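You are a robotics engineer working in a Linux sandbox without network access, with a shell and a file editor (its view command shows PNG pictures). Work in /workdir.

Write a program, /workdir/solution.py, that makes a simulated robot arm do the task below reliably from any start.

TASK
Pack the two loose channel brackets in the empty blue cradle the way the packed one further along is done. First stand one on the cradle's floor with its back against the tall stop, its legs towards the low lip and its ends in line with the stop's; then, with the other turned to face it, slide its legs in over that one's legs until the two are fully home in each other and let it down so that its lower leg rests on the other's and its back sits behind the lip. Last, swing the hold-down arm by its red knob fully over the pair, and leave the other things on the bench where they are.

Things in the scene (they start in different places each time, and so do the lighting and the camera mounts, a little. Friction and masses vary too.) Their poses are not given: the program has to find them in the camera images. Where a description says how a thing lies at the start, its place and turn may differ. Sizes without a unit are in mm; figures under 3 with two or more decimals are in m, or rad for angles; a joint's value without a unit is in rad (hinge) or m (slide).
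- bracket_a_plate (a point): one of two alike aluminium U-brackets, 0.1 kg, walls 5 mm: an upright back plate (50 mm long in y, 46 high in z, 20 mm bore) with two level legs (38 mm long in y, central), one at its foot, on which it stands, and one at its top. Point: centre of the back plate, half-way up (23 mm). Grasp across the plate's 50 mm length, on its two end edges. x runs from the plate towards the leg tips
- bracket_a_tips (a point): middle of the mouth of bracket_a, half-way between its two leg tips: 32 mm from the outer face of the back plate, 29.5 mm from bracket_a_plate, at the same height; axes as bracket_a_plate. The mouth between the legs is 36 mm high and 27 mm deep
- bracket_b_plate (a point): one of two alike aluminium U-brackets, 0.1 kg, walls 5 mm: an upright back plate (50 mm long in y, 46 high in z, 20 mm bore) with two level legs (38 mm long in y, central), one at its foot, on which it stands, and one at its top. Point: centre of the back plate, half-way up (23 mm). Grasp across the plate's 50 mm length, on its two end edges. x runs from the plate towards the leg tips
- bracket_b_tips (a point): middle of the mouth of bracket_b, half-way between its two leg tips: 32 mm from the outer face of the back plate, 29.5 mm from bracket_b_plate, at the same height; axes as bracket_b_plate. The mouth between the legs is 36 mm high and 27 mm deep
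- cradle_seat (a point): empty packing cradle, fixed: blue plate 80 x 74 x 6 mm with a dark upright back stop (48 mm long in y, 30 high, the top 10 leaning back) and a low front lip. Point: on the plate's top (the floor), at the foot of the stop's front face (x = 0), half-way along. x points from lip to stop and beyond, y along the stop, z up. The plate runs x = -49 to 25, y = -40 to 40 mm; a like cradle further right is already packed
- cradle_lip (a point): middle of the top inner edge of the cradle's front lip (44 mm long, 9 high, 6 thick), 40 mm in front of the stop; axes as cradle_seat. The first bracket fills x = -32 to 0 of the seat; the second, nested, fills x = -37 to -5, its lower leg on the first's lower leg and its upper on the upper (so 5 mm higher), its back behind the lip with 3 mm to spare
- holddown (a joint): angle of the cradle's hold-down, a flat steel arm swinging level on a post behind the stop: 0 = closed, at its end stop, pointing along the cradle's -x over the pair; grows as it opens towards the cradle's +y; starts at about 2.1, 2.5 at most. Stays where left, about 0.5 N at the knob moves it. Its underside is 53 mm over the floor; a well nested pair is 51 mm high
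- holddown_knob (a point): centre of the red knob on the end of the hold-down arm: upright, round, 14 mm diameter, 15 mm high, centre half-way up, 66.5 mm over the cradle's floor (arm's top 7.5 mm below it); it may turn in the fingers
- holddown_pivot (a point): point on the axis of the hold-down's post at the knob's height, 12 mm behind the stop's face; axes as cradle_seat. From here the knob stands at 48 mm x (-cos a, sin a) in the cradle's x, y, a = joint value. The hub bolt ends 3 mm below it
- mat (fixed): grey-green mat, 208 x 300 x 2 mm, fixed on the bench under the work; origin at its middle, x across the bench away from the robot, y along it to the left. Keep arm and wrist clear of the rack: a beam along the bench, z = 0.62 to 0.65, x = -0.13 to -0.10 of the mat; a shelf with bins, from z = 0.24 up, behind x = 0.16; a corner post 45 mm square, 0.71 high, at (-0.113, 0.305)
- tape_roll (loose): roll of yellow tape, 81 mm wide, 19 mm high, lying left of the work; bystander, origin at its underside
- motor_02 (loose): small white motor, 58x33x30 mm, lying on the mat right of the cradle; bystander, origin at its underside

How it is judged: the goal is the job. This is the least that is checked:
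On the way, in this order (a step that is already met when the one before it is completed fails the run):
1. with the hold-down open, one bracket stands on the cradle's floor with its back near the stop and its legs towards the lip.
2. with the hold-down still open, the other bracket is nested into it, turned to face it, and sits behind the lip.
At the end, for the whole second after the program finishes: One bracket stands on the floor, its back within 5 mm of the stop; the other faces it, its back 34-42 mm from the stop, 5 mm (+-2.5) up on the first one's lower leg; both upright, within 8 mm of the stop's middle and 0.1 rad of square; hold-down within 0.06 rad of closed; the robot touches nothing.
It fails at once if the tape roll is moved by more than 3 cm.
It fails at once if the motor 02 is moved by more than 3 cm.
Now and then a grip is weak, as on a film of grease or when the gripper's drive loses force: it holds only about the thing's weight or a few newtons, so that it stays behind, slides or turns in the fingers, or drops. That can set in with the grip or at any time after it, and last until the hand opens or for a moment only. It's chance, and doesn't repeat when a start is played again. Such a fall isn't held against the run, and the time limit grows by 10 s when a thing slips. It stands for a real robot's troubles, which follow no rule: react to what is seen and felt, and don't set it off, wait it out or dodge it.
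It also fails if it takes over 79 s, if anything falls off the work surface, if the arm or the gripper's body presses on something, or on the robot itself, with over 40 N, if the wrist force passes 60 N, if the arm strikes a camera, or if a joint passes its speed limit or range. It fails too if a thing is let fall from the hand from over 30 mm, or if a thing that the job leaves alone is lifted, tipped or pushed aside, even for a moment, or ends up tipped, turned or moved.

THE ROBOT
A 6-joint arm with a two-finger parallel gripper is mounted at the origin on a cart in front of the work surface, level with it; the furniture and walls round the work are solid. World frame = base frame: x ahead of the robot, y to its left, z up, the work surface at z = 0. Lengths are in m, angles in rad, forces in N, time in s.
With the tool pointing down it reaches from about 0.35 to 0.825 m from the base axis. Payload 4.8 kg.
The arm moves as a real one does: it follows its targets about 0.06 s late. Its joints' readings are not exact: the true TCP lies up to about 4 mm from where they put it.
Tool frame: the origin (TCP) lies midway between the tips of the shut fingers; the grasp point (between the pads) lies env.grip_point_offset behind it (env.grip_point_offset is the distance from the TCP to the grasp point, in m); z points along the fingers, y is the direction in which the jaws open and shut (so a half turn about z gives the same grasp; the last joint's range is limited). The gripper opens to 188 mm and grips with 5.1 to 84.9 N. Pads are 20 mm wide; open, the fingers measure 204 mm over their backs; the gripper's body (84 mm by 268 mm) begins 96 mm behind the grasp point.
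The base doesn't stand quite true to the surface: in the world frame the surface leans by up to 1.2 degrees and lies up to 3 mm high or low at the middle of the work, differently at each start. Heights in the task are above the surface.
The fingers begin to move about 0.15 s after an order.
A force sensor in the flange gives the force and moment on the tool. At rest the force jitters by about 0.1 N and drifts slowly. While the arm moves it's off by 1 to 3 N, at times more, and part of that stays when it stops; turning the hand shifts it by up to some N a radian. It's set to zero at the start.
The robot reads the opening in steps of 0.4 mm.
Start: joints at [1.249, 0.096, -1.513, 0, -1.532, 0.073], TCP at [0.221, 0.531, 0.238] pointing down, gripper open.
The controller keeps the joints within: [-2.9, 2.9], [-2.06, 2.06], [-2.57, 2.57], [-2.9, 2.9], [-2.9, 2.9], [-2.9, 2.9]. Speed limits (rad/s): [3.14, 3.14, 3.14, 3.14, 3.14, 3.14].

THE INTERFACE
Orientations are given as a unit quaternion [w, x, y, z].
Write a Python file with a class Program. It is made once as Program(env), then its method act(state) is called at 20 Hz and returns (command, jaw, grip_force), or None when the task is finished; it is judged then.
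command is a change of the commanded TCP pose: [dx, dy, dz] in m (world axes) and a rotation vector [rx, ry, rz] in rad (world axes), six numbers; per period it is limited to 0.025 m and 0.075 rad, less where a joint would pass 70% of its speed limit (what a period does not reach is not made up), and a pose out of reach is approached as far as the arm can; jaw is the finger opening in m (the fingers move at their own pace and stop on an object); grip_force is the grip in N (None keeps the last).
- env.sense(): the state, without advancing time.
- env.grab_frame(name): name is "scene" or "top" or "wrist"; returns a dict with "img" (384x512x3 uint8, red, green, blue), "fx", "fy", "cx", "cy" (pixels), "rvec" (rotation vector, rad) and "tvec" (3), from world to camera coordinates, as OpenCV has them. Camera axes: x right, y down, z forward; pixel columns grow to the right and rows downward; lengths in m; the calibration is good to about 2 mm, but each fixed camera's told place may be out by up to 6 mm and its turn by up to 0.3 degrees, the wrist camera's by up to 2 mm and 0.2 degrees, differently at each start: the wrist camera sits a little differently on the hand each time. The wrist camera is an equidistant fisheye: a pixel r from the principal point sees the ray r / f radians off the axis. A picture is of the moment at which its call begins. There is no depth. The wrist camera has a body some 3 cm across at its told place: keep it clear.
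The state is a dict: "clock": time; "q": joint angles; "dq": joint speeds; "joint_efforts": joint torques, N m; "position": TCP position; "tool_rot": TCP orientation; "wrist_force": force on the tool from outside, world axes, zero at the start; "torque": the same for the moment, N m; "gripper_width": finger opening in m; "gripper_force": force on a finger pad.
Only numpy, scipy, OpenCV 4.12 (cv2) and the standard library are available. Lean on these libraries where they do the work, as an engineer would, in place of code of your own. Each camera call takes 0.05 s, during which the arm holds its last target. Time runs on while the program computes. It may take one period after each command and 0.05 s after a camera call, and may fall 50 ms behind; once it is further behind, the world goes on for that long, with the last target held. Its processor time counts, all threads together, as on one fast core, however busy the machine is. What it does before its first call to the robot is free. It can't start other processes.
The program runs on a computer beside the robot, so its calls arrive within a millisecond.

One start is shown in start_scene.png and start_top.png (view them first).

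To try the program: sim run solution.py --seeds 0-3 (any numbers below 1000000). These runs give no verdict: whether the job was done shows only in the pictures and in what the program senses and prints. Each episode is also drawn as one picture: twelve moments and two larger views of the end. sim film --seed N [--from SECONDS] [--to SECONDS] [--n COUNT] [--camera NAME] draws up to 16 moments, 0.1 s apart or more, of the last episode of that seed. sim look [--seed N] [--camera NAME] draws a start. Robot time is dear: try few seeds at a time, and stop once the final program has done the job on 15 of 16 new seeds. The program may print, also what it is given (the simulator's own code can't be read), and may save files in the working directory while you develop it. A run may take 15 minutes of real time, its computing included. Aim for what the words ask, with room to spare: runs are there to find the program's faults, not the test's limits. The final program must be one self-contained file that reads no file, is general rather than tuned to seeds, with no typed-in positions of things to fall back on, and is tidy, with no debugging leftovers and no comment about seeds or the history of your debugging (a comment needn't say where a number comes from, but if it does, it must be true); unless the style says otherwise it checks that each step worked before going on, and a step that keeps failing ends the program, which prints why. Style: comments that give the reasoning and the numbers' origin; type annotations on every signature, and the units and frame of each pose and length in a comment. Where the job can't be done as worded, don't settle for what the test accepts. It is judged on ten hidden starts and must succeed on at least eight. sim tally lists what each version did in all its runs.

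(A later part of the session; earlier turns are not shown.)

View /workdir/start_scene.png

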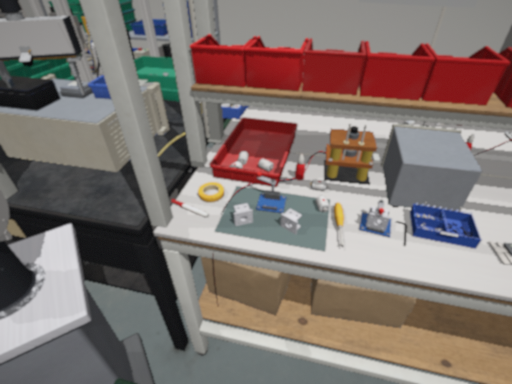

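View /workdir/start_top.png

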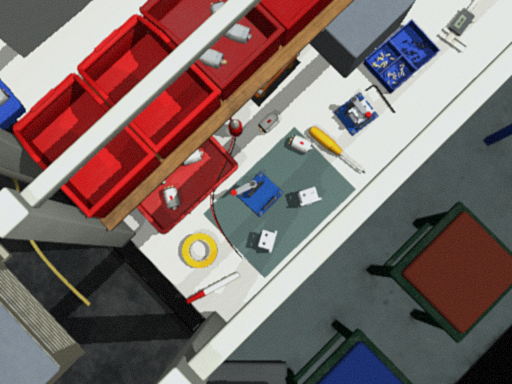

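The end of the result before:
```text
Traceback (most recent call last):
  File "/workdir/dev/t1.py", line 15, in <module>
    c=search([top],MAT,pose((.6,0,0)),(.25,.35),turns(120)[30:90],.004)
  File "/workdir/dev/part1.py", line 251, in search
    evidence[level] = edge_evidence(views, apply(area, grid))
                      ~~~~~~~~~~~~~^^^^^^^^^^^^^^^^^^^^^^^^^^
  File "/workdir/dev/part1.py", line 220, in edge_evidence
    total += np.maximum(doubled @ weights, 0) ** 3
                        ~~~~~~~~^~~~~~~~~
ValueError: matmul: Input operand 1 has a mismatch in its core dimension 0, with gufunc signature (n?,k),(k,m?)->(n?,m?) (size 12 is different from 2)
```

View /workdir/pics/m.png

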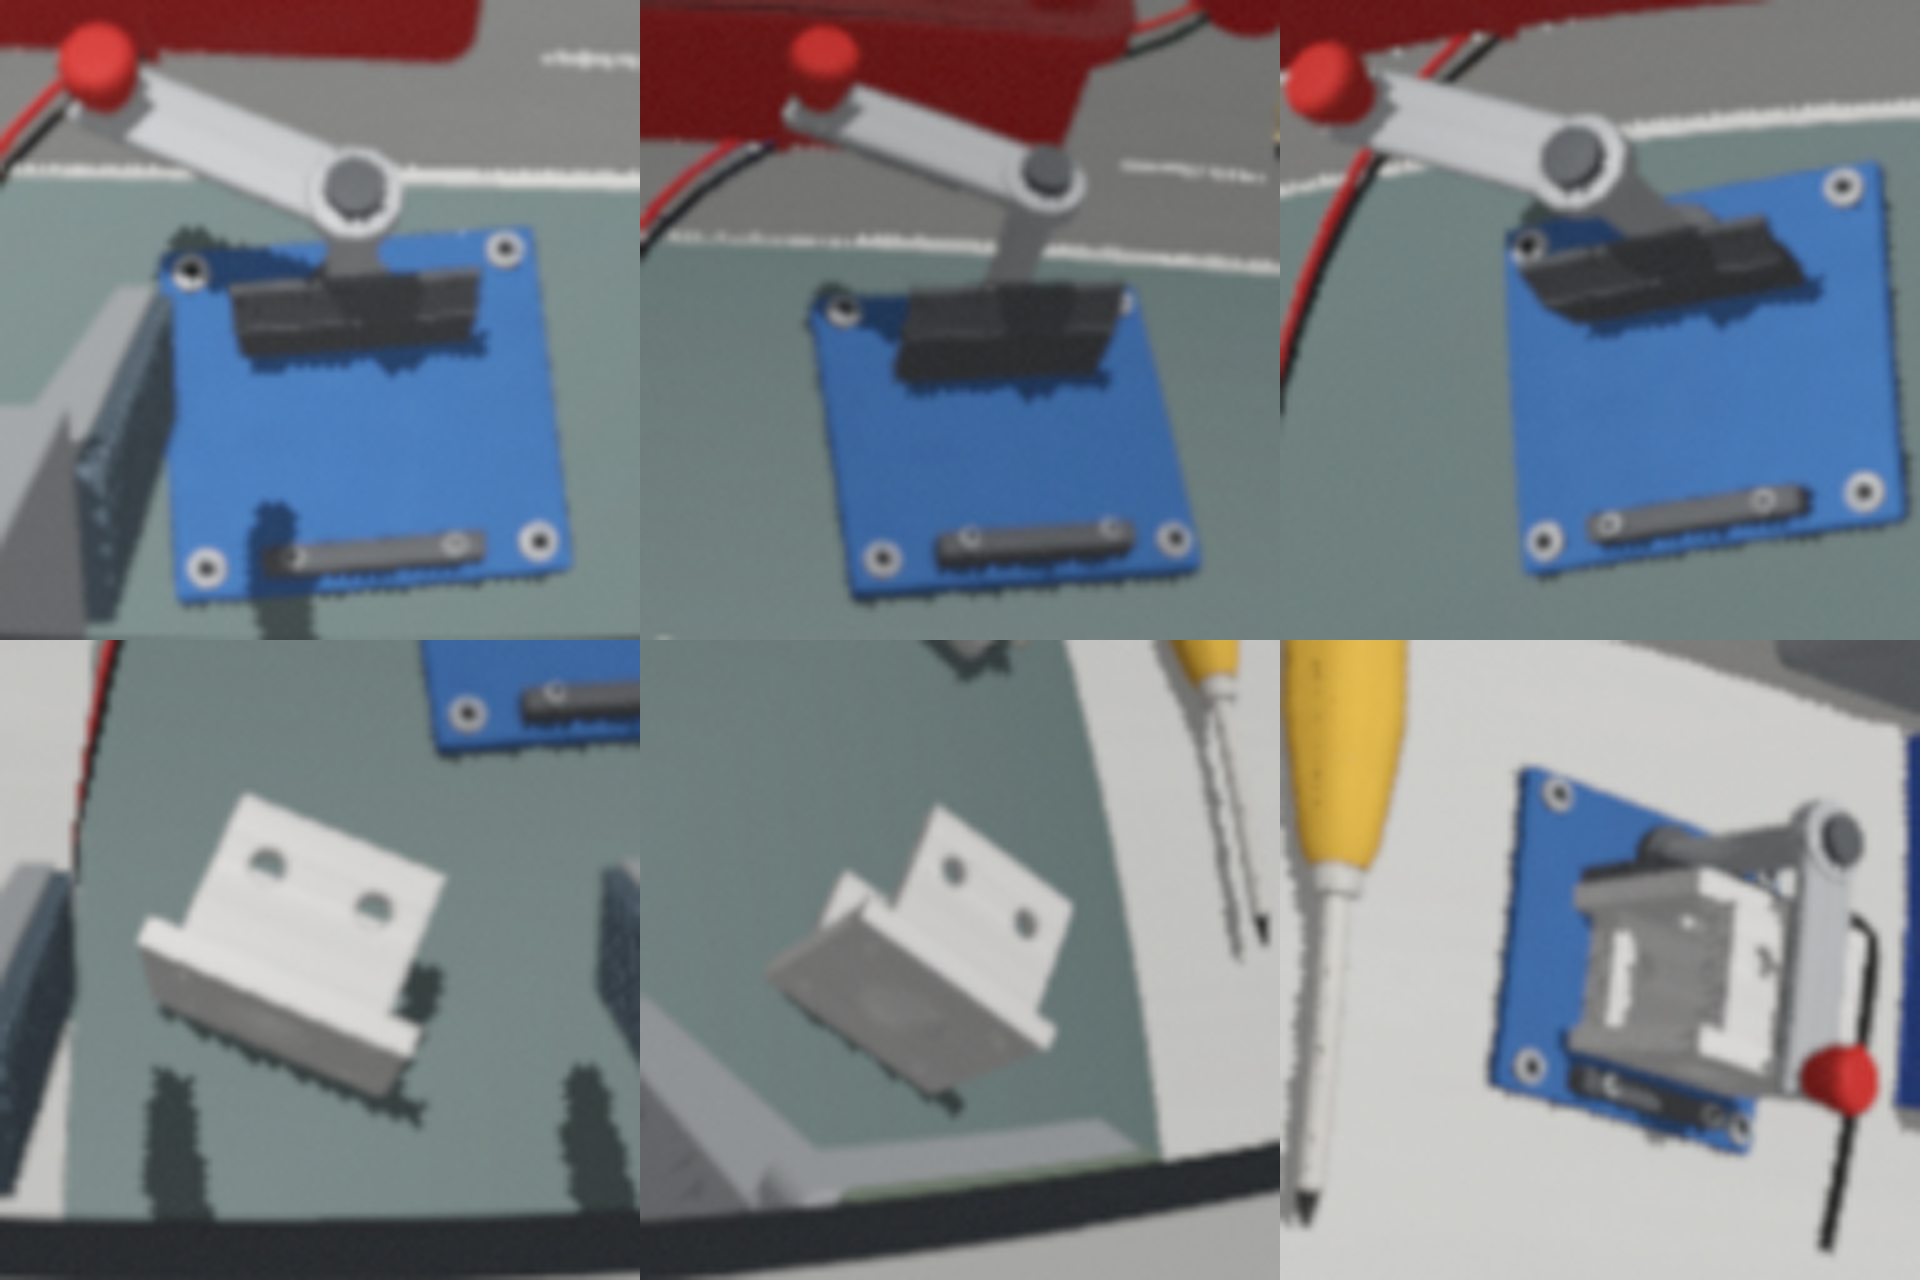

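```bash
cd /workdir; sed -i 's/weights = -np.c_\[np.cos(angles), np.sin(angles)\].astype(np.float32)/weights = -np.array([np.cos(angles), np.sin(angles)], np.float32)/' dev/part1.py; OPENBLAS_NUM_THREADS=1 python3 dev/t1.py
```

View /workdir/pics/m.png

```text
mat 0.88 [ 649.3 -133.6    0.    45.1    0.     0. ] 0.10444030899999995
mat 0.87 [ 651.4 -132.1   -0.3   44.4   -0.8   -0.3] 0.12296301199999998
 cr 0.71 [54.9 19.6  5.6 -8.7  0.   0. ] 0.344145667
  b 0.79 [-52.5 -38.5  24.6   1.2   0.    0. ] 0.43211086299999996
  b 0.73 [-47.1  82.6  24.4  30.7   0.    0. ] 0.49910943700000004
  b 0.79 [-52.5 -38.5  24.6   1.1   0.    0. ] 0.512639182
  b 0.72 [-47.   82.5  24.3  30.7   0.    0. ] 0.526490277
  b 0.57 [ -25.7  -38.    24.7 -179.     0.     0. ] 0.5399309619999999
  b 0.78 [-52.5 -38.5  24.7   1.1   0.    0. ] 0.5537063259999999
mat 0.92 [ 649.6 -129.5    0.    44.8    0.     0. ] 0.08607125699999996
mat 0.84 [ 648.7 -133.8    2.4   44.    -0.7    0.2] 0.10369466000000016
 cr 0.74 [57.4 39.1  5.8  7.9  0.   0. ] 0.31086792100000005
  b 0.71 [-45.3  93.   23.5 -14.9   0.    0. ] 0.39072099000000016
  b 0.8 [-55.2 -43.9  24.3   3.6   0.    0. ] 0.44467717900000014
  b 0.71 [-45.3  92.9  23.5 -14.8   0.    0. ] 0.45829680399999995
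  b 0.8 [-55.2 -44.   24.4   3.7   0.    0. ] 0.470429529
  b 0.61 [-19.2  86.2  23.6 166.4   0.    0. ] 0.48363728400000006
  b 0.58 [ -28.1  -42.3   24.4 -176.7    0.     0. ] 0.49681521900000014
mat 0.85 [ 650.  -126.     0.    44.4    0.     0. ] 0.08426626800000014
mat 0.84 [ 646.9 -132.9   -0.1   43.6   -0.3    0.4] 0.10159534100000012
 cr 0.65 [ 60.8  32.6   5.2 -11.2   0.    0. ] 0.29533635700000005
  b 0.75 [-52.6 -37.3  23.2 -23.4   0.    0. ] 0.3744058260000003
  b 0.76 [-52.6 -37.3  23.2 -23.4   0.    0. ] 0.42867704500000015
  b 0.55 [-27.9 -47.9  22.8 156.3   0.    0. ] 0.44177000999999994
  b 0.77 [-52.6 -37.3  23.2 -23.3   0.    0. ] 0.454755805
  b 0.55 [-27.8 -47.9  22.8 156.3   0.    0. ] 0.46767497
  b 0.67 [-54.7 101.6  22.    8.8   0.    0. ] 0.48097430500000016
mat 0.9 [ 669.7 -138.8    0.    44.5    0.     0. ] 0.08554330700000001
mat 0.83 [ 675.  -142.6   -0.5   43.9   -0.4    0.8] 0.10418730999999992
 cr 0.7 [ 54.4  17.1   6.  -11.5   0.    0. ] 0.3237573949999999
  b 0.71 [-52.4 -26.   23.5 -18.1   0.    0. ] 0.4079392519999998
  b 0.51 [-26.7 -35.5  21.8 161.7   0.    0. ] 0.4715730680000001
  b 0.7 [-52.4 -26.1  23.4 -18.1   0.    0. ] 0.48753121099999985
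  b 0.51 [-26.7 -36.   20.6 162.    0.    0. ] 0.5042875050000002
  b 0.69 [-52.4 -26.2  23.1 -18.2   0.    0. ] 0.5197885389999999
  b 0.61 [-59.4 113.6  23.7  23.9   0.    0. ] 0.5338730040000002
mat 0.67 [ 598.4 -176.3    0.    44.9    0.     0. ] 0.0914872240000002
mat 0.75 [ 600.8 -178.5    2.6   44.3    0.3    0.5] 0.10906769699999996
 cr 0.46 [ 91.7  20.7   4.6 176.9   0.    0. ] 0.3271695550000002
  b 0.7 [ 20.2 -53.5  24.2 -16.1   0.    0. ] 0.41450771200000025
  b 0.7 [18.8 94.7 22.5 -4.9  0.   0. ] 0.4753176290000001
  b 0.69 [ 20.2 -53.6  24.2 -15.7   0.    0. ] 0.491156943
  b 0.53 [ 46.6 -61.1  24.8 163.4   0.    0. ] 0.506615617
  b 0.69 [18.7 94.6 22.6 -4.7  0.   0. ] 0.522496061
  b 0.57 [ 45.6  92.2  22.6 174.3   0.    0. ] 0.5380669450000002
mat 0.92 [ 634.6 -135.4    0.    44.3    0.     0. ] 0.09413004299999983
mat 0.89 [ 643.3 -140.7    4.4   43.9    0.9    0.4] 0.11401981599999989
 cr 0.72 [61.1 16.9  5.3 -8.2  0.   0. ] 0.33689528899999965
  b 0.79 [-44.   96.6  22.8  -1.6   0.    0. ] 0.42585451500000016
  b 0.84 [-51.8 -32.1  24.3  -8.8   0.    0. ] 0.4922487799999997
  b 0.84 [-51.8 -32.2  24.3  -8.7   0.    0. ] 0.5077777339999994
  b 0.65 [-16.9  95.8  22.8 178.2   0.    0. ] 0.5231861879999995
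  b 0.61 [-25.2 -36.2  24.3 171.2   0.    0. ] 0.5368515020000002
  b 0.64 [-17.   95.6  22.8 177.1   0.    0. ] 0.5524362260000002
mat 0.86 [ 664.  -122.6    0.    45.     0.     0. ] 0.08824463600000065
mat 0.88 [ 666.2 -124.8    5.4   44.3    0.6    1.1] 0.10655283900000079
 cr 0.73 [65.2 28.8  5.1 -4.4  0.   0. ] 0.3336350010000002
  b 0.66 [-48.   83.1  23.7  19.3   0.    0. ] 0.4219860870000005
  b 0.75 [-60.6 -22.7  24.7  23.6   0.    0. ] 0.4806648150000008
  b 0.47 [ -22.4   92.    23.6 -161.1    0.     0. ] 0.4951469390000005
  b 0.66 [-48.   83.1  23.7  19.2   0.    0. ] 0.5104774030000003
  b 0.57 [ -35.8  -11.8   25.  -156.8    0.     0. ] 0.5263812970000004
  b 0.75 [-60.6 -22.7  24.6  23.6   0.    0. ] 0.5419549010000004
[ WARN:0@4.941] global loadsave.cpp:1063 imwrite_ Unsupported depth image for selected encoder is fallbacked to CV_8U.
```

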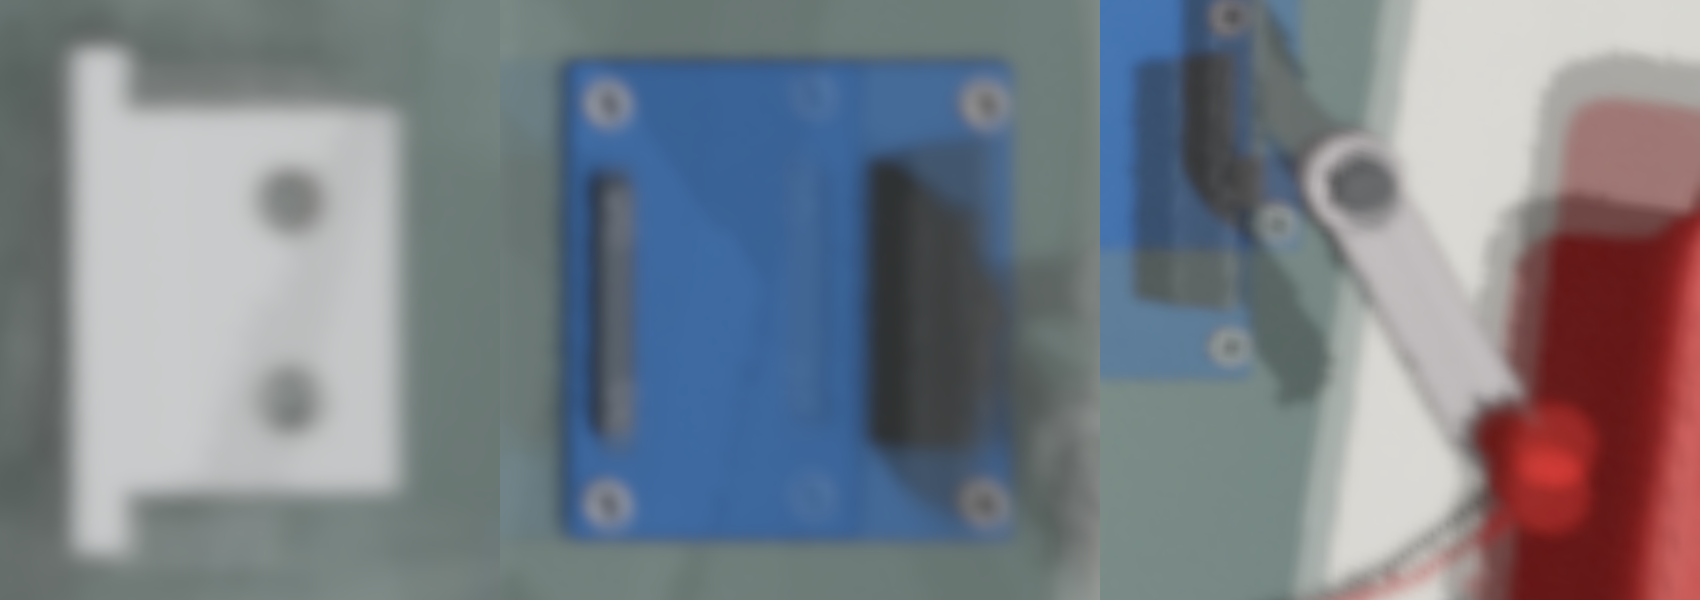

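```bash
cd /workdir; python3 - <<'E'
s=open('dev/part1.py').read()
s=s.replace("                0.002, [])","                0.002, [(19, y, 23, 3.2) for y in (-10, 10)])  # holes in the leg (*)")
s=s.replace("""(3, 7, -24, 24, 20, 30)),           # its leaning top, as a step (*)
               0.0025, [])""","""(3, 7, -24, 24, 20, 30)),           # its leaning top, as a step (*)
               0.0025, [(12, 0, 63.5, 5.3)]                 # hub bolt and corner screws (*)
               + [(x, y, 1, 3.9) for x in (-42, 20.3) for y in (-33, 33)])
# The hold-down arm (*) and its knob's rim, closed, in a frame on the pivot at floor level.
HOLDDOWN = Shape(boxes_mm((-54, 0, -7, 7, 53, 59)), 0.0015, [(-48, 0, 72.5, 7)])""")
open('dev/part1.py','w').write(s)
E
cat > dev/part2.py <<'E'


def find_mat(fixed_views: Sequence[View]) -> Pose:
    """The mat's pose from the fixed cameras, good to about a centimetre."""
    within_reach = pose((0.6, 0, 0))       # middle of the arm's 0.35 to 0.825 m
    facing_away = turns(120)[30:90]        # its x axis points away from the robot
    candidates = []
    for view in fixed_views:
        for guess in search([view], MAT, within_reach, (0.25, 0.35), facing_away, 0.004)[:2]:
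            # The cameras' calibrations disagree by some pixels, so each gets its own fit.
            candidates.append([fit([v], MAT, guess, (0.01, 0.01, 0, 0, 0, 0.05), reaches=(8, 4, 2))
                               for v in fixed_views])
    (q1, one), (q2, other) = max(candidates, key=lambda fits: fits[0][0] + fits[1][0])
    if (q1 + q2) / 2 < MIN_SUPPORT:
        raise Failure("the mat is not to be seen")
    return displaced(one, difference(other, one) / 2)


def holddown_frame(cradle: Pose, angle: float) -> Pose:
    """HOLDDOWN's frame at a joint value; the pivot is 12 mm behind the stop's face."""
    return cradle @ pose((0.012, 0, 0), yaw=-angle)


def find_holddown(view: View, cradle: Pose) -> float:
    """The hold-down's joint value, from where its knob is red and its edges fit."""
    knob_top = np.array([[-0.048, y, 0.074] for y in (-0.003, 0, 0.003)])
    guesses = []
    for angle in np.arange(0, 2.55, 0.08):
        frame = holddown_frame(cradle, angle)
        red, green, blue = view.colour(apply(frame, knob_top))
        if red > 1.5 * max(green, blue):
            guesses.append(frame)
    if not guesses:
        raise Failure("the hold-down's knob is not to be seen")
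    _, frame = best_fit([view], HOLDDOWN, guesses, (0.0003, 0.0003, 0, 0, 0, 0.1))
    return -heading(inv(cradle) @ frame)


# ---------------------------------------------------------------------------- reach and paths

# Link lengths and sideways offsets, fitted to the arm's own joint and TCP readings.
SHOULDER_HEIGHT, UPPER_ARM, FOREARM, WRIST_TO_TCP = 0.2439, 0.3863, 0.5367, 0.3692
FOREARM_OFFSET, WRIST_OFFSET = 0.0108, 0.0527
LINK_RADIUS = 0.04                           # covers forearm and wrist as the top camera shows them
CAMERA = np.array([0.069, -0.009, -0.203])   # tool frame, from its calibration
RACK = boxes_mm((-135.5, -90.5, 282.5, 327.5, 0, 710),   # mat frame: corner post,
                (-130, -100, -2000, 327.5, 618, 650),    # beam
                (160, 600, -2000, 400, 238, 1000))       # and shelf
RACK_MARGIN = 0.015    # for the errors of the mat's pose and of the arm
THING_MARGIN = 0.004   # between fingers or a carried bracket and things on the mat
MAX_LEAN = 0.85        # any more and the gripper's body comes down near the brackets' tops
TRAVEL_HEIGHT = 0.10   # of the TCP over the mat; the knob, the tallest thing on it, ends at 0.08
TURNING_PLACE = (-0.07, -0.13)  # mat frame: its corner far from the post, where any yaw is clear


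def leaning(tcp: ArrayLike, yaw: float, lean: float) -> Pose:
    """Tool pointing down, its camera side towards `yaw`, the wrist leaning the other way."""
    return pose(tcp, yaw, -lean, np.pi)


def reachable(tools: Array, mat: Pose) -> Array:
    """For tool poses (n, 4, 4): whether the joints are in range and the arm clears the rack."""
    def unit(vectors: Array) -> Array:
        return vectors / norm(vectors, axis=1, keepdims=True)

    up, pointing = np.array([0.0, 0.0, 1.0]), tools[:, :3, 2]
    wrist = tools[:, :3, 3] - WRIST_TO_TCP * pointing
    # The wrist is offset along joint 5's axis, which depends on the forearm: iterate.
    axis5 = unit(np.cross(up, wrist))
    for _ in range(4):
        end = wrist + WRIST_OFFSET * axis5
        radius, height = norm(end[:, :2], axis=1), end[:, 2] - SHOULDER_HEIGHT
        span = np.hypot(radius, height)
        q1 = np.arctan2(end[:, 1], end[:, 0]) - FOREARM_OFFSET / radius
        cosine = (UPPER_ARM ** 2 + span ** 2 - FOREARM ** 2) / (2 * UPPER_ARM * span)
        q2 = np.arctan2(radius, height) - np.arccos(np.clip(cosine, -1, 1))
        outward = np.c_[np.cos(q1), np.sin(q1), 0 * q1]
        elbow = (UPPER_ARM * (np.sin(q2)[:, None] * outward + np.outer(np.cos(q2), up))
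                 + SHOULDER_HEIGHT * up + FOREARM_OFFSET * np.cross(up, outward))
        axis5 = unit(np.cross(end - elbow, pointing))
    q6_size = np.arccos(np.clip(-(axis5 * tools[:, :3, 1]).sum(axis=1), -1, 1))

    def gap(points: Array) -> Array:
        distance = box_distance(apply(inv(mat), points.reshape(-1, 3)), RACK)
        return distance.reshape(points.shape[:2]).min(axis=1)

    links = np.concatenate([np.linspace(elbow, end, 24, axis=1),
                            np.stack([end + 0.04 * axis5, wrist - 0.02 * axis5], axis=1)], axis=1)
    hand = np.vstack([HAND_BODY.points, CAMERA + [0.02, 0, 0]])
    hand = hand @ tools[:, :3, :3].transpose(0, 2, 1) + tools[:, None, :3, 3]
    return ((np.minimum(gap(links) - LINK_RADIUS, gap(hand)) > RACK_MARGIN) & (q6_size < 2.8)
            & (span > 0.32) & (span < 0.88) & (pointing[:, 2] < -np.cos(MAX_LEAN)))


def blend(start: Pose, end: Pose, shares: Array) -> Array:
    """Tool poses between two: place, yaw, lean and roll each change evenly.

    So a held bracket stays upright, and yaw never takes the way through joint 6's limit.
    """
    centre = np.array([-0.3, 0, np.pi])  # yaw -0.3 is about mid-range of joint 6 over the mat
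    angles = Rotation.from_matrix([start[:3, :3], end[:3, :3]]).as_euler("ZYX")
    angles = (angles - centre + np.pi) % (2 * np.pi) - np.pi + centre
    weights = np.c_[1 - shares, shares]
    poses = np.tile(np.eye(4), (len(shares), 1, 1))
    poses[:, :3, :3] = Rotation.from_euler("ZYX", weights @ angles).as_matrix()
    poses[:, :3, 3] = weights @ [start[:3, 3], end[:3, 3]]
    return poses


def along(waypoints: Sequence[Pose], count: int = 16) -> Array:
    """Tool poses spread along a route, for checking it."""
    return np.vstack([blend(a, b, np.linspace(0, 1, count))
                      for a, b in itertools.pairwise(waypoints)])


def clearance(points: Array, frames: Array, bodies: Iterable[Body]) -> Array:
    """For each of the frames (n, 4, 4): the least distance from its points to the bodies."""
    world = (points @ frames[:, :3, :3].transpose(0, 2, 1) + frames[:, None, :3, 3]).reshape(-1, 3)
    distances = [box_distance(apply(inv(place), world), shape.boxes) for shape, place in bodies]
    return np.min(distances, axis=0).reshape(len(frames), len(points)).min(axis=1)


@dataclass(frozen=True)
class Grip:
    """A way to hold a bracket."""
    tool: Pose      # in the bracket's frame
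    width: float    # between the pads


def grips(pad_mm: ArrayLike, yaw: float, leans: Iterable[float], width: float) -> list[Grip]:
    """Grips with the grasp point (11.5 mm behind the TCP) at pad_mm of the bracket's frame."""
    return [Grip(leaning(np.divide(pad_mm, 1000), yaw, lean) @ pose((0, 0, 0.0115)), width)
            for lean in leans]


# In the cradle the wrist must lean towards the lip: over the first bracket's legs, and over
# the second's back.  The first is held high, so that the fingertips pass above the stop.
WORK_LEANS = (0.56, 0.66, 0.46, 0.76)  # in order of preference
PACKING_GRIPS = (grips((2.5, 0, 18), np.pi, WORK_LEANS, 0.05), grips((0, 0, 9), 0, WORK_LEANS, 0.05))
# For turning a bracket on the mat, a grip on the plate's ends is tried first.  Near the post
# none may be reachable; then it is taken between its back and the tip of its upper leg.
TURNING_GRIPS = (
    [g for yaw in (0, np.pi) for g in grips((0, 0, 12), yaw, np.arange(-0.6, 0.61, 0.1), 0.05)],
    [g for yaw in (np.pi / 2, -np.pi / 2) for g in grips((13.5, 0, 18), yaw, (0.3, 0.45, 0.6), 0.032)])

# Where the brackets belong, in the cradle's frame: backs at x = 0 and -37 mm, the second 5 mm up.
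SEATS = (pose((-0.0025, 0, 0.023), yaw=np.pi), pose((-0.0345, 0, 0.028)))
# Where they are brought to, 5 mm above the lip: the first over the middle of the 40 mm between
# lip and stop, the second with its tips 5 mm short of the first one's.
ENTRIES = (displaced(SEATS[0], (-0.004, 0, 0.014)), displaced(SEATS[1], (-0.032, 0, 0.009)))
JAW_ROOM = 0.018  # the jaws open this much wider than what they go round


class Bench:
    """Where things are believed to be, and the plans that follow from it."""

    def __init__(self, mat: Pose, cradle: Pose) -> None:
        self.mat, self.cradle = mat, cradle
        self.up = mat[:3, 2]
        self.brackets: list[Pose] = []  # in packing order, once that is chosen

    def others(self, index: int) -> list[Body]:
        """The cradle and the brackets but one."""
        return [(CRADLE, self.cradle)] + [(BRACKET, place) for i, place in enumerate(self.brackets)
                                          if i != index]

    def height(self, frame: Pose) -> float:
        """Of a frame's origin over the mat."""
        return float((frame[:3, 3] - self.mat[:3, 3]) @ self.up)

    def raised(self, frame: Pose, rise: float) -> Pose:
        return displaced(frame, rise * self.up)

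    def hover(self, tool: Pose) -> Pose:
        """At travel height over a tool pose, drawn back a little so that the camera sees it."""
        back = displaced(tool, -0.03 * tool[:3, 2])
        return self.raised(back, max(TRAVEL_HEIGHT - self.height(back), 0))

    def misfit(self, index: int) -> Array:
        """Shift and turn of a bracket from its seat, in the cradle's axes."""
        return difference(inv(self.cradle) @ self.brackets[index], SEATS[index])

    def seated(self, index: int) -> bool:
        """The limits are inside the task's, by more than the fit's scatter."""
        return bool((np.abs(self.misfit(index)) < (0.003, 0.005, 0.003, 0.08, 0.08, 0.07)).all())

    def route(self, start: Pose, end: Pose) -> list[Pose] | None:
        """Tool waypoints that keep the arm off the rack: direct, or by the turning place."""
        place = apply(self.mat, (*TURNING_PLACE, max(self.height(start), self.height(end))))
        first, middle, last = (leaning(place, heading(tool), 0) for tool in along([start, end], 3))
        for via in ([], [middle], [first], [last], [first, last]):
            if reachable(along([start, *via, end])[1:], self.mat).all():
                return [start, *via, end]
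        return None

    def carry_route(self, index: int, held: Pose, start: Pose, end: Pose) -> list[Pose] | None:
        """Tool waypoints that take a bracket (`held`: tool frame) from one pose to another.

        The lowest clear route is taken, as a bracket that falls only a little stays upright.
        """
        load = np.vstack([apply(held, BRACKET.points[::3]), Shape(fingers(0.05), 0.008).points])
        lowest = apply(inv(self.mat) @ start, BRACKET.points)[:, 2].min()
        for floor in (0.008, 0.02, 0.058):  # its underside clears: mat, lip, the other bracket
            lifted = self.raised(start, max(floor - lowest, self.height(end) - 0.023 - lowest, 0.006))
            arrived = self.raised(end, max(floor + 0.023 - self.height(end), 0))
            route = self.route(lifted @ inv(held), arrived @ inv(held))
            if route:
                gaps = clearance(load, along(route), self.others(index))
                if gaps.min() >= min(THING_MARGIN, gaps[0] - 0.001, gaps[-1] - 0.001):
                    return [*route, end @ inv(held)]
        return None

    def usable(self, options: Sequence[Grip], index: int, place: Pose) -> list[Grip]:
        """The grips with which the open hand can come down on a bracket at `place`."""
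        tools = np.array([place @ grip.tool for grip in options])
        hovers = np.array([self.hover(tool) for tool in tools])
        fine = reachable(tools, self.mat) & reachable(hovers, self.mat)
        result = []
        for grip, tool, hover in itertools.compress(zip(options, tools, hovers), fine):
            points, way = finger_points(grip.width + JAW_ROOM), along([hover, tool], 5)
            cradle, other = (clearance(points, way, [body]).min() for body in self.others(index))
            if min(cradle, other) > THING_MARGIN:
                result.append(grip)
        return result

    def packing_grip(self, index: int, place: Pose) -> Grip | None:
        """A grip that serves both at `place` and in the cradle, if there is one."""
        for grip in self.usable(PACKING_GRIPS[index], index, place):
            entry, seat = (self.cradle @ p[index] @ grip.tool for p in (ENTRIES, SEATS))
            if reachable(np.array([entry, seat, self.hover(seat)]), self.mat).all():
                return grip
        return None

    def plan_turn(self, index: int, options: Sequence[Grip]) -> tuple[Grip, Pose] | None:
        """A grip, and a pose on the mat from which the bracket can then be packed."""
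        start = self.brackets[index]
        options = self.usable(options, index, start)
        # The strip of mat in front of the cradle is free but for the brackets.  Poses that
        # face the way of the seat and lie close by are tried first.
        aim = heading(inv(self.mat) @ self.cradle @ SEATS[index])
        centre = pose((-0.0135, 0, 0))  # the bracket's frame, seen from its middle
        spots = [(self.mat @ pose((x, y, 0.023), aim + turn) @ centre, abs(turn))
                 for x in (-0.045, -0.07) for y in np.arange(-0.115, 0.1, 0.025)
                 for turn in (0, 0.5, 1)]
        spots.sort(key=lambda spot: 0.05 * spot[1] + norm(spot[0][:3, 3] - start[:3, 3]))
        for spot, _ in spots if options else ():
            if clearance(BRACKET.points[::3], spot[None], self.others(index))[0] < 0.015:
                continue
            for grip in self.usable(options, index, spot):
                if (self.packing_grip(index, spot)
                        and self.carry_route(index, inv(grip.tool), start, spot)):
                    return grip, spot
        return None

    def choose_order(self) -> None:
        """Order the brackets so that only the first needs turning, by its plate if possible."""
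        self.brackets.sort(key=lambda place: (inv(self.mat) @ place)[1, 3])
        for _ in range(2):
            if self.packing_grip(1, self.brackets[1]):
                return
            self.brackets.reverse()


# ---------------------------------------------------------------------------- motion

PERIOD = 0.05
GRIP_FORCE = 30.0   # resists the few newtons of seating, yet gives way before the wrist's limit
TOUCH_FORCE = 4.0   # above the 1 to 3 N that the sensor is off by in motion
BUMP_FORCE = 18.0   # a quick rise of this much is a collision


class Mishap(Exception):
    """Something slipped or was bumped; the step can be tried again after a fresh look."""


class Arm:
    """Streams TCP goals and watches the force and the grip."""

    def __init__(self, env: Any, state: dict[str, Any]) -> None:
        self.env, self.state = env, state
        self.goal = self.sent = self.tool
        self.recent = deque([self.goal] * 2, maxlen=2)  # the arm runs two commands behind
        self.trim = np.zeros(6)     # added to goals: by itself the arm stops some mm short
        self.calm_force = self.force  # follows the sensor's drift
        self.jaw, self.squeeze = self.width, GRIP_FORCE
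        self.held_width: float | None = None

    @property
    def tool(self) -> Pose:
        turn = Rotation.from_quat(self.state["tool_rot"], scalar_first=True).as_rotvec()
        return displaced(np.eye(4), np.r_[self.state["position"], turn])

    @property
    def force(self) -> Array:
        return np.array(self.state["wrist_force"])

    @property
    def width(self) -> float:
        return float(self.state["gripper_width"])

    def step(self, goal: Pose) -> Steps:
        """Command one period."""
        if norm(difference(self.goal, self.recent[0]) * [1, 1, 1, 0.2, 0.2, 0.2]) < 0.003:
            self.trim += 0.25 * difference(self.recent[0], self.tool)  # only telling when slow
        target = displaced(goal, self.trim)
        command = difference(target, self.sent)
        self.goal, self.sent = goal, target
        self.recent.append(goal)
        yield command, self.jaw, self.squeeze
        self.calm_force += 0.05 * (self.force - self.calm_force)
        if norm(self.force - self.calm_force) > BUMP_FORCE:
            self.goal, self.calm_force = self.tool, self.force
            raise Mishap("the hand bumped into something")
        if self.held_width is not None and abs(self.width - self.held_width) > 0.002:
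            self.held_width = None
            raise Mishap("the bracket left the grip")

    def wait(self, seconds: float) -> Steps:
        for _ in range(round(seconds / PERIOD)):
            yield from self.step(self.goal)

    def follow(self, path: Callable[[Array], Array], speed: float) -> Steps:
        """Run along a path (shares 0 to 1 -> poses), easing in and out; speed is the peak."""
        steps = np.array([difference(b, a) for a, b in itertools.pairwise(path(np.linspace(0, 1, 6)))])
        length, turn = norm(steps[:, :3], axis=1).sum(), norm(steps[:, 3:], axis=1).sum()
        # The cubic ease peaks at 1.5 times the mean speed; keep to 1.35 rad/s and 1.2 m/s^2.
        seconds = max(1.5 * length / speed, 1.5 * turn / 1.35, np.sqrt(5 * (length + 0.2 * turn)))
        time = np.linspace(0, 1, int(seconds / PERIOD) + 2)[1:]
        for goal in path(time * time * (3 - 2 * time)):
            yield from self.step(goal)

    def move(self, *waypoints: Pose, speed: float = 0.25) -> Steps:
        for end in waypoints:
            yield from self.follow(partial(blend, self.goal, end), speed)

    def feel(self, direction: Array, free: float, further: float) -> Steps:
        """Advance until something resists, then ease off; returns whether it did.

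        The first `free` of the way should be empty; the `further` part is taken slowly.
        """
        yield from self.wait(0.15)
        start, zero, gone = self.goal, self.force, 0.0
        while (zero - self.force) @ direction < TOUCH_FORCE:
            if gone >= free + further:
                return False
            # 8 mm/s overshoots by under 1 mm; up to 30 mm/s while well short of the contact.
            gone += PERIOD * np.clip(min(0.008 + 8 * gone, 5 * (free - gone)), 0.008, 0.03)
            yield from self.step(displaced(start, gone * direction))
        for _ in range(15):
            gone -= 0.0003
            yield from self.step(displaced(start, gone * direction))
            if (zero - self.force) @ direction < TOUCH_FORCE * 0.75:
                break
        return True

    def set_jaws(self, opening: float, squeeze: float = GRIP_FORCE) -> Steps:
        """Move the fingers and wait until they have stopped."""
        self.jaw, self.squeeze, self.held_width = opening, squeeze, None
        yield from self.wait(0.25)  # they start 0.15 s late
        for _ in range(15):
            before = self.width
            yield from self.wait(0.1)
            if abs(self.width - before) < 0.0005:
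                return

    def look(self) -> Steps:
        """Let the arm settle; returns the wrist camera's View."""
        yield from self.wait(0.2)
        return View(self.env.grab_frame("wrist"), self.tool, self.width)


# ---------------------------------------------------------------------------- the job

# Doubts for fit(), along and about a thing's own axes.
STANDING = (0.003, 0.003, 0.001, 0, 0, 0.05)
ANYHOW = (0.004, 0.004, 0.003, 0.1, 0.15, 0.08)
IN_HAND = (0.002, 0.002, 0.001, 0, 0.02, 0.02)
TRIES = 4  # of each step


class Program:
    """Runs the job as a generator that yields one command per period."""

    arm: Arm
    bench: Bench

    def __init__(self, env: Any) -> None:
        self.env = env
        self.steps: Steps | None = None
        self.jaw_middle = 0.0  # tool y at which the camera, a little off its mount, sees it

    def act(self, state: dict[str, Any]) -> Command | None:
        if self.steps is None:
            self.arm, self.steps = Arm(self.env, state), self.job()
        self.arm.state = state
        try:
            return next(self.steps, None)
        except (Failure, Mishap) as reason:
            print(f"Stopped: {reason}.")
            return None

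    def job(self) -> Steps:
        mat = find_mat([View(self.env.grab_frame(name)) for name in ("top", "scene")])
        yield from self.pass_post(mat)
        yield from self.survey(mat)
        self.bench.choose_order()
        tries = [0, 0]
        while not (self.bench.seated(0) and self.bench.seated(1)):
            index = int(self.bench.seated(0))
            tries[index] += 1
            if tries[index] > TRIES:
                raise Failure(f"bracket {index + 1} is not in its seat after {TRIES} tries")
            try:
                yield from self.pack(index)
            except Mishap as mishap:
                print(f"Bracket {index + 1}: {mishap}; looking for it afresh.")
                yield from self.recover(index)
        yield from self.close_holddown()
        print("Done: the pair is nested and the hold-down closed.")

    def pass_post(self, mat: Pose) -> Steps:
        """Fold the arm in, swing it past the corner post and reach out on the other side."""
        post = apply(mat, RACK[0].mean(axis=0))
        bearing = np.arctan2(post[1], post[0])
        # The post's corner takes 32 mm, the camera sticks out 90 mm, and 40 mm are to spare.
        radius = norm(post[:2]) - 0.162
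        start = self.arm.goal[:3, 3]  # its height is kept: the rack is close overhead here
        # 0.7 rad past the post, the gripper's 134 mm half-width clears it on the way out.
        begin, end = np.arctan2(start[1], start[0]) - 0.18, bearing - 0.7

        def swing(shares: Array) -> Array:
            return np.array([pose(yaw=begin + share * (end - begin))
                             @ leaning((radius, 0, start[2]), 0, 0) for share in shares])

        self.arm.jaw = 0.13  # wide enough to keep the fingers out of the survey pictures
        yield from self.arm.move(swing(np.zeros(1))[0], speed=0.38)
        yield from self.arm.follow(swing, 0.38)
        # On the way out it comes down, to pass under the beam.
        yield from self.arm.move(pose(yaw=end) @ leaning((0.5, 0, 0.13), 0.5, 0), speed=0.38)

    def survey(self, mat: Pose) -> Steps:
        """Find mat, cradle and brackets in two wrist pictures taken 13 cm apart."""
        views = []
        for y, lean in ((-0.10, 0.25), (0.03, 0.4)):
            yield from self.arm.move(mat @ leaning((-0.085, y, 0.12), 0, lean))
            views.append((yield from self.arm.look()))
        # This fit also gives the bench's tilt, which everything standing on it shares.
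        seen, mat = fit(views, MAT, mat, (0.01, 0.01, 0.01, 0.03, 0.03, 0.03), reaches=(14, 7, 3, 2))
        guesses = search(views, CRADLE, mat, (0.1, 0.13), turns(72, 0.006), 0.002)
        quality, cradle = best_fit(views, CRADLE, guesses[:4], STANDING)
        if min(seen, quality) < MIN_SUPPORT:
            raise Failure("the wrist camera doesn't show the mat and the empty cradle")
        self.bench = bench = Bench(mat, cradle)
        for index in range(2):
            others = bench.others(index)
            guesses = search(views, BRACKET, mat, (0.1, 0.15), turns(60, 0.023), 0.00177, others)
            quality, place = best_fit(views, BRACKET, guesses[:5], STANDING, others)
            if quality < MIN_SUPPORT:
                raise Failure("there are not two brackets to be seen on the mat")
            bench.brackets.append(place)

    def travel(self, end: Pose) -> Steps:
        """Take the empty hand to a pose at travel height."""
        route = self.bench.route(self.arm.goal, end)
        if route is None:
            raise Failure("there is no way clear of the rack for the hand")
        yield from self.arm.move(*route[1:])

    def refit_cradle(self, view: View) -> None:
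        """Find the cradle again from close by, so that the arm's errors there cancel out."""
        bench = self.bench
        quality, cradle = fit([view], CRADLE, bench.cradle, (0.002, 0.002, 0.0005, 0, 0, 0.02),
                              [(BRACKET, place) for place in bench.brackets])
        if quality > MIN_SUPPORT:
            shift = cradle @ inv(bench.cradle)
            bench.brackets = [shift @ place if bench.seated(i) else place
                              for i, place in enumerate(bench.brackets)]
            bench.cradle = cradle

    def refit_bracket(self, view: View, index: int, guess: Pose, doubt: ArrayLike) -> Pose:
        """Update a bracket's pose from a picture in which it should be near `guess`."""
        quality, place = fit([view], BRACKET, guess, doubt, self.bench.others(index), (7, 4, 2))
        self.bench.brackets[index] = place
        if quality < MIN_SUPPORT:
            raise Mishap("it is not where it should be")
        return place

    def pack(self, index: int) -> Steps:
        """Take a bracket from wherever it is to its seat, and see where it ends up."""
        arm, bench = self.arm, self.bench
        grip = bench.packing_grip(index, bench.brackets[index])
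        if grip is None:
            grip = yield from self.turn_on_mat(index)
        held = yield from self.pick(index, grip)
        held = yield from self.carry(index, held, bench.cradle @ ENTRIES[index])
        self.refit_cradle((yield from arm.look()))
        yield from arm.move(bench.cradle @ ENTRIES[index] @ inv(held))
        inward = bench.cradle[:3, 0]
        way = np.abs(SEATS[index][:3, 3] - ENTRIES[index][:3, 3])
        drop = way[2]
        if index == 0:  # go down first, so that its back meets the upright part of the stop
            yield from arm.feel(-bench.up, drop - 0.005, 0)
            drop = 0.005
        yield from arm.feel(inward, way[0] - 0.002, 0.005)
        yield from arm.feel(-bench.up, drop - 0.003, 0.008)
        bench.brackets[index] = bench.cradle @ SEATS[index]
        yield from self.let_go()
        view = yield from arm.look()
        self.refit_cradle(view)
        self.refit_bracket(view, index, bench.brackets[index], IN_HAND)

    def turn_on_mat(self, index: int) -> Steps:
        """Put a bracket down so that it can be packed from there; returns the grip for that."""
        bench = self.bench
        plan = next(filter(None, (bench.plan_turn(index, kind) for kind in TURNING_GRIPS)), None)
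        if plan is None:
            raise Failure(f"bracket {index + 1} lies so that no grip on it is within reach")
        grip, spot = plan
        held = yield from self.pick(index, grip)
        yield from self.carry(index, held, bench.raised(spot, 0.008))
        yield from self.arm.feel(-bench.up, 0.005, 0.008)
        bench.brackets[index] = spot
        yield from self.let_go()
        return bench.packing_grip(index, spot)

    def pick(self, index: int, grip: Grip) -> Steps:
        """Take hold of a bracket; returns its pose in the tool's frame, as the camera sees it."""
        arm, bench = self.arm, self.bench
        arm.jaw = grip.width + JAW_ROOM
        yield from self.travel(bench.hover(bench.brackets[index] @ grip.tool))
        place = self.refit_bracket((yield from arm.look()), index, bench.brackets[index], STANDING)
        yield from arm.move(place @ grip.tool, speed=0.1)
        yield from arm.wait(0.1)
        yield from arm.set_jaws(0)
        if abs(arm.width - grip.width) > 0.002:
            raise Mishap(f"the jaws shut to {arm.width * 1000:.0f} mm")
        arm.held_width = arm.width
        view = yield from arm.look()
        held = inv(view.tool) @ self.refit_bracket(view, index, place, STANDING)
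        if grip.width == 0.05:
            self.jaw_middle = held[1, 3]
        return held

    def carry(self, index: int, held: Pose, end: Pose) -> Steps:
        """Lift a bracket and take it to `end`, checking the grip after both; returns `held` anew."""
        route = self.bench.carry_route(index, held, self.bench.brackets[index], end)
        if route is None:
            raise Mishap("there is no clear way for it")
        for leg in (route[:1], route[1:]):
            yield from self.arm.move(*leg, speed=0.15)
            view = yield from self.arm.look()
            now = inv(view.tool) @ self.refit_bracket(view, index, view.tool @ held, IN_HAND)
            slip = difference(now, held)
            if norm(slip[:3]) > 0.003 or norm(slip[3:]) > 0.06:
                raise Mishap("it moved in the fingers")
        return now

    def let_go(self) -> Steps:
        """Open the jaws and rise to travel height."""
        yield from self.arm.set_jaws(self.arm.width + JAW_ROOM)
        yield from self.arm.move(self.bench.hover(self.arm.goal), speed=0.15)

    def recover(self, index: int) -> Steps:
        """Set down whatever is in the hand and find the bracket, however it now lies."""
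        arm, bench = self.arm, self.bench
        arm.held_width = None
        yield from arm.wait(0.3)
        if arm.jaw == 0 and arm.width > 0.003:
            yield from arm.feel(-bench.up, 0, bench.height(arm.goal) - 0.022)
        below = bench.raised(arm.goal, -bench.height(arm.goal))
        area = displaced(bench.mat, below[:3, 3] - bench.mat[:3, 3])
        yield from self.let_go()
        arm.jaw = 0.13
        views = []
        for y in (-0.07, -0.01):
            yield from self.travel(area @ leaning((-0.02, y, TRAVEL_HEIGHT), 0.2, 0.55))
            views.append((yield from arm.look()))
        others = bench.others(index)
        attitudes = [a for rise in (0.023, 0.03, 0.036) for a in turns(48, rise)]
        guesses = search(views, BRACKET, area, (0.06, 0.06), attitudes, 0.00177, others)
        quality, place = best_fit(views, BRACKET, guesses[:8], ANYHOW, others)
        if quality < MIN_SUPPORT:
            raise Failure(f"bracket {index + 1} is lost from sight")
        bench.brackets[index] = place

    def close_holddown(self) -> Steps:
        """Swing the hold-down until it is seen to be shut."""
        for attempt in itertools.count():
            view = yield from self.arm.look()
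            self.refit_cradle(view)
            angle = find_holddown(view, self.bench.cradle)
            if angle < 0.035:  # the task allows 0.06
                return
            if attempt == TRIES:
                raise Failure(f"the hold-down is still {angle:.2f} rad open after {TRIES} tries")
            try:
                yield from self.swing_knob(angle)
            except Mishap as mishap:
                print(f"Hold-down: {mishap}.")
            yield from self.arm.set_jaws(0.04)
            self.arm.jaw = 0.09
            yield from self.arm.move(self.bench.hover(self.arm.goal), speed=0.15)

    def swing_knob(self, angle: float) -> Steps:
        """Pinch the knob lightly and lead it round; the hand keeps its turn, the knob slips round."""
        arm, bench = self.arm, self.bench

        def arc(yaw: float, lean: float, angles: Array) -> Array:
            # The TCP is 5 mm past and 3 mm above the knob's centre: the leaning pads then
            # cover its upper half, and their low corner stays 3 mm or more over the arm.
            offset = pose(yaw=yaw) @ leaning((0.005, self.jaw_middle, 0.003), 0, lean)
            knobs = np.c_[0.012 - 0.048 * np.cos(angles), 0.048 * np.sin(angles), 0.0665 + 0 * angles]
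            return np.array([bench.cradle @ displaced(offset, knob) for knob in knobs])

        for lean, yaw in itertools.product((0.55, 0.62, 0.7, 0.78), (0.2, 0.5, 0.8)):
            way = arc(yaw, lean, np.linspace(angle, 0, 8))
            if reachable(np.vstack([way, [bench.hover(tool) for tool in way]]), bench.mat).all():
                break
        else:
            raise Failure("the rack keeps the hand from the hold-down's knob")
        arm.jaw = 0.04
        yield from self.travel(bench.hover(way[0]))
        view = yield from arm.look()
        self.refit_cradle(view)
        angle = find_holddown(view, bench.cradle)
        yield from arm.move(*arc(yaw, lean, np.array([angle])), speed=0.08)
        yield from arm.set_jaws(0, 6)
        if abs(arm.width - 0.014) > 0.003:
            raise Mishap(f"the jaws shut to {arm.width * 1000:.0f} mm on the 14 mm knob")
        # The last 0.08 rad (4 mm) is as good as straight: feel along it for the end stop.
        yield from arm.follow(lambda shares: arc(yaw, lean, angle + shares * (0.08 - angle)), 0.06)
        yield from arm.feel(-bench.cradle[:3, 1], 0, 0.007)
E
python3 - <<'E'
s=open('/workdir/dev/part1.py').read()+open('/workdir/dev/part2.py').read()
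s=s.replace("from dataclasses import dataclass\n","from dataclasses import dataclass\nfrom functools import cache, partial\n")
s=s.replace("camera's noise\n","camera's noise\nMIN_SUPPORT = 0.45  # share of a shape's edges that must be found for it to count as seen\n")
s=s.replace("""

# ---------------------------------------------------------------------------- vision""",'''

@cache
def finger_points(opening: float) -> Array:
    """Points along the fingers' edges in the tool frame, for clearance checks."""
    return Shape(fingers(opening), 0.008).points


# ---------------------------------------------------------------------------- vision''')
s=s.replace("Shape(fingers(0.05), 0.008).points])","finger_points(0.05)])")
s=s.replace("attitudes: Iterable[Pose], cell: float) ->","attitudes: Iterable[Pose], cell: float, known: Sequence[Body] = ()) ->")
s=s.replace("    Returns the best place for each of them","    The edges of `known` bodies don't count.\n    Returns the best place for each attitude")
s=s.replace("    evidence: dict[int, Array] = {}\n","    masks = [view.unexplained(known) for view in views]\n    evidence: dict[int, Array] = {}\n")
s=s.replace("edge_evidence(views, apply(area, grid))","edge_evidence(views, masks, apply(area, grid))")
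s=s.replace("def edge_evidence(views: Sequence[View], grid","def edge_evidence(views: Sequence[View], masks: Sequence[Array], grid")
s=s.replace("""    for view in views:
        flat = sample(view.channels, view.project(grid))""","""    for view, mask in zip(views, masks):
        pixels = view.project(grid)
        flat = sample(view.channels, pixels)""")
s=s.replace("        total += np.maximum(doubled @ weights, 0) ** 3","        agreement = np.maximum((doubled * sample(mask, pixels)[..., None]) @ weights, 0)\n        total += agreement * agreement * agreement")
s=s.replace('''    def colour(self''','''    def unexplained(self, bodies: Sequence[Body]) -> Array:
        """Picture-sized mask: 0 along the visible edges of the bodies, 1 elsewhere."""
        mask = np.ones(self.rgb.shape[:2], np.float32)
        for shape, place in bodies:
            points = apply(place, shape.points)
            columns, rows = np.rint(self.project(points[self.sees(points, bodies)])).astype(int).T
            mask[rows, columns] = 0
        return cv2.erode(mask, np.ones((5, 5), np.uint8))

    def colour(self''')
open('/workdir/solution.py','w').write(s)
E
cat > dev/tail.py <<'E'


# ---- development logging
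import pickle, sys, os
np.set_printoptions(precision=1,suppress=True,linewidth=200)
_P=[None]; _L={'log':[],'views':[],'fits':[]}
def _s(T):return np.r_[T[:3,3]*1e3,Rotation.from_matrix(T[:3,:3]).as_euler('ZYX',degrees=True)]
def _t():return '%5.1f'%_P[0].arm.state['clock']
_lines=[]
_print=print
def print(*a):
    _print(_t(),*a); _lines.append(' '.join(map(str,(_t(),'##',*a))))
def _log(*a): _lines.append(' '.join(map(str,(_t(),*a))))
_vi=View.__init__
def _v(self,frame,tool=None,opening=0):
    _vi(self,frame,tool,opening); self.id=len(_L['views']); _L['views'].append((frame,tool,opening,_P[0].arm.state['clock']))
View.__init__=_v
def _wrapfit(f):
    def g(views,shape,guess,*a,**k):
        r=f(views,shape,guess,*a,**k); fr=sys._getframe(1); who=fr.f_code.co_name
        if who not in('<genexpr>','find_mat'):
            n=[k for k in('MAT','CRADLE','BRACKET','HOLDDOWN') if globals()[k] is shape][0]
            b=getattr(_P[0],'bench',None)
            _log('v%d'%views[-1].id,fr.f_back.f_code.co_name,n,'%.2f'%r[0],_s(inv(b.mat)@r[1] if b else r[1]),'d',_s(inv(guess)@r[1]) if isinstance(guess,np.ndarray) else '')
            _L['fits'].append(([v.id for v in views],n,r,guess,a))
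        return r
    return g
fit=_wrapfit(fit); best_fit=_wrapfit(best_fit)
_feel=Arm.feel
def _f(self,d,free,further,*a,**k):
    p=self.tool[:3,3]; n=len(_L['log']); f0=self.force
    r=yield from _feel(self,d,free,further,*a,**k)
    _log('feel',d,'free %.1f+%.1f went %.1f'%(free*1e3,further*1e3,(self.tool[:3,3]-p)@d*1e3),r,'peak %.1f'%max(norm(s['wrist_force']-f0) for s,_ in _L['log'][n:]))
    return r
Arm.feel=_f
_P0=Program
class Program(_P0):
    def pack(self,i):
        yield from _P0.pack(self,i)
        _log('MISFIT',i,self.bench.misfit(i)*1e3)
    def pick(self,i,g):
        _log('pick',i,_s(g.tool),g.width)
        h=yield from _P0.pick(self,i,g)
        _log('held',_s(g.tool@h),self.arm.width,self.arm.state['gripper_force'])
        return h
    def dump(self):
        _L['lines']=_lines; b=getattr(self,'bench',None); _L['bench']=b and (b.mat,b.cradle,b.brackets)
        n='%08x'%(int(abs(_L['views'][0][0]['tvec'][0])*1e12)%2**32)
        pickle.dump(_L,open('/workdir/data/r_%s.pkl'%n,'wb')); open('/workdir/data/r_%s.txt'%n,'w').write('\n'.join(_lines)+'\n'); _print('log',n)
        if b and len(b.brackets)==2:_print(b.misfit(0)*1e3,b.misfit(1)*1e3)
    def act(self,st):
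        _P[0]=self
        try: c=_P0.act(self,st)
        except Exception:
            import traceback; _print(traceback.format_exc()); c=None
        _L['log'].append((st,self.arm.goal))
        if c is None or (norm(st['wrist_force'])>40) or (78<st['clock']<78.1): self.dump()
        return c
E
cat > dev/run.sh <<'E'
cd /workdir; cat solution.py dev/tail.py $2 > dev/dbg.py; sim run dev/dbg.py --seeds $1
E
bash dev/run.sh 0; cat data/r_*.txt
```

```text
seed 0: ran (42.67 s, 1.57 s of it while the program computed)
  peaks (forces smoothed over 0.04 s; joint_speed as a share of its limit): {'wrist_N': 16.99, 'joint_speed': 0.45}
  printed:
     12.2 Bracket 1: it is not where it should be; looking for it afresh.
     28.1 Bracket 1: it is not where it should be; looking for it afresh.
     32.9 Bracket 1: it is not where it should be; looking for it afresh.
     37.7 Bracket 1: it is not where it should be; looking for it afresh.
     41.1 Stopped: bracket 1 is not in its seat after 4 tries.
    log ea7df68b
    [-116.7   71.8   -4.    54.1  -13.3 1016.2] [ -83.7  -90.6  -10.9    0.     0.  -688.9]
seed 0 drawn, picture: /workdir/pics/film_14_0.png
1 run
  8.1 v3 job MAT 0.79 [ 654.4 -124.9    4.3   44.1    0.     0.5] d [-1.6 -3.7  4.3  0.   0.   0.5]
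  8.1 v3 job CRADLE 0.71 [669.  -54.1  10.4  49.5  -0.    0.5] d 
  8.1 v3 job BRACKET 0.81 [-49.4 -60.7  22.8 -34.    0.    0. ] d 
  8.1 v3 job BRACKET 0.75 [-53.8 109.9  23.  -22.2   0.    0. ] d 
  8.1 pick 0 [ 13.5   5.    7.6  90.  -25.8 180. ] 0.032
 10.3 v4 pick BRACKET 0.69 [-52.6 110.3  23.  -22.3   0.    0. ] d [ 0.9  0.9  0.  -0.1  0.   0. ]
 12.2 v5 pick BRACKET 0.29 [-51.2 109.4  23.  -22.    0.    0. ] d [ 1.7 -0.3  0.   0.3  0.   0. ]
 12.2 ## Bracket 1: it is not where it should be; looking for it afresh.
 13.8 feel [-0.  0. -1.] free 0.0+8.7 went 0.1 True peak 17.2
 17.1 v7 job BRACKET 0.96 [-53.2 109.1  24.8 -21.5   2.1   0.3] d 
 17.1 pick 0 [ 13.5   5.    7.6  90.  -25.8 180. ] 0.032
 18.7 v8 pick BRACKET 0.72 [-51.6 109.5  24.8 -21.7   2.1   0.3] d [ 1.3  0.9  0.  -0.2  0.  -0. ]
 20.6 v9 pick BRACKET 0.69 [-50.1 108.8  24.7 -21.    2.1   0.3] d [ 1.7 -0.1 -0.   0.7  0.  -0. ]
 20.6 held [ 2.  -0.2  0.6  0.7 -0.1  0. ] 0.031457 29.98947411775589
 21.0 v10 carry BRACKET 0.69 [-49.9 107.3  34.2 -20.9   1.9   0.2] d [ 0.  -0.  -0.   0.1 -0.  -0. ]
 23.2 v11 carry BRACKET 0.69 [ -64.    96.4   31.  -117.1   -0.4    0.1] d [ 0.  -0.1 -0.   0.1 -0.  -0. ]
 25.0 feel [-0.  0. -1.] free 5.0+8.0 went 5.8 True peak 9.4
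 26.1 pick 0 [ -3.6   0.    8.3 180.  -32.1 180. ] 0.05
 28.1 v12 pick BRACKET 0.00 [ -63.8   97.    23.  -117.2    0.     0. ] d [ 0.  0.  0.  0.  0. -0.]
 28.1 ## Bracket 1: it is not where it should be; looking for it afresh.
 31.4 v14 job BRACKET 0.87 [ -65.5  100.8   24.8 -116.6    2.2   -1.6] d 
 31.4 pick 0 [ -3.6   0.    8.3 180.  -32.1 180. ] 0.05
 32.9 v15 pick BRACKET 0.00 [ -65.5  100.8   24.8 -116.6    2.2   -1.6] d [-0. -0.  0. -0.  0. -0.]
 32.9 ## Bracket 1: it is not where it should be; looking for it afresh.
 36.2 v17 job BRACKET 0.89 [ -66.   101.    25.1 -116.1    2.5   -2.8] d 
 36.2 pick 0 [ -3.6   0.    8.3 180.  -32.1 180. ] 0.05
 37.7 v18 pick BRACKET 0.00 [ -66.   101.    25.1 -116.1    2.5   -2.8] d [ 0. -0.  0.  0.  0.  0.]
 37.7 ## Bracket 1: it is not where it should be; looking for it afresh.
 41.1 v20 job BRACKET 0.88 [ -65.8  100.9   24.8 -116.3    2.1   -2.2] d 
 41.1 ## Stopped: bracket 1 is not in its seat after 4 tries.
```

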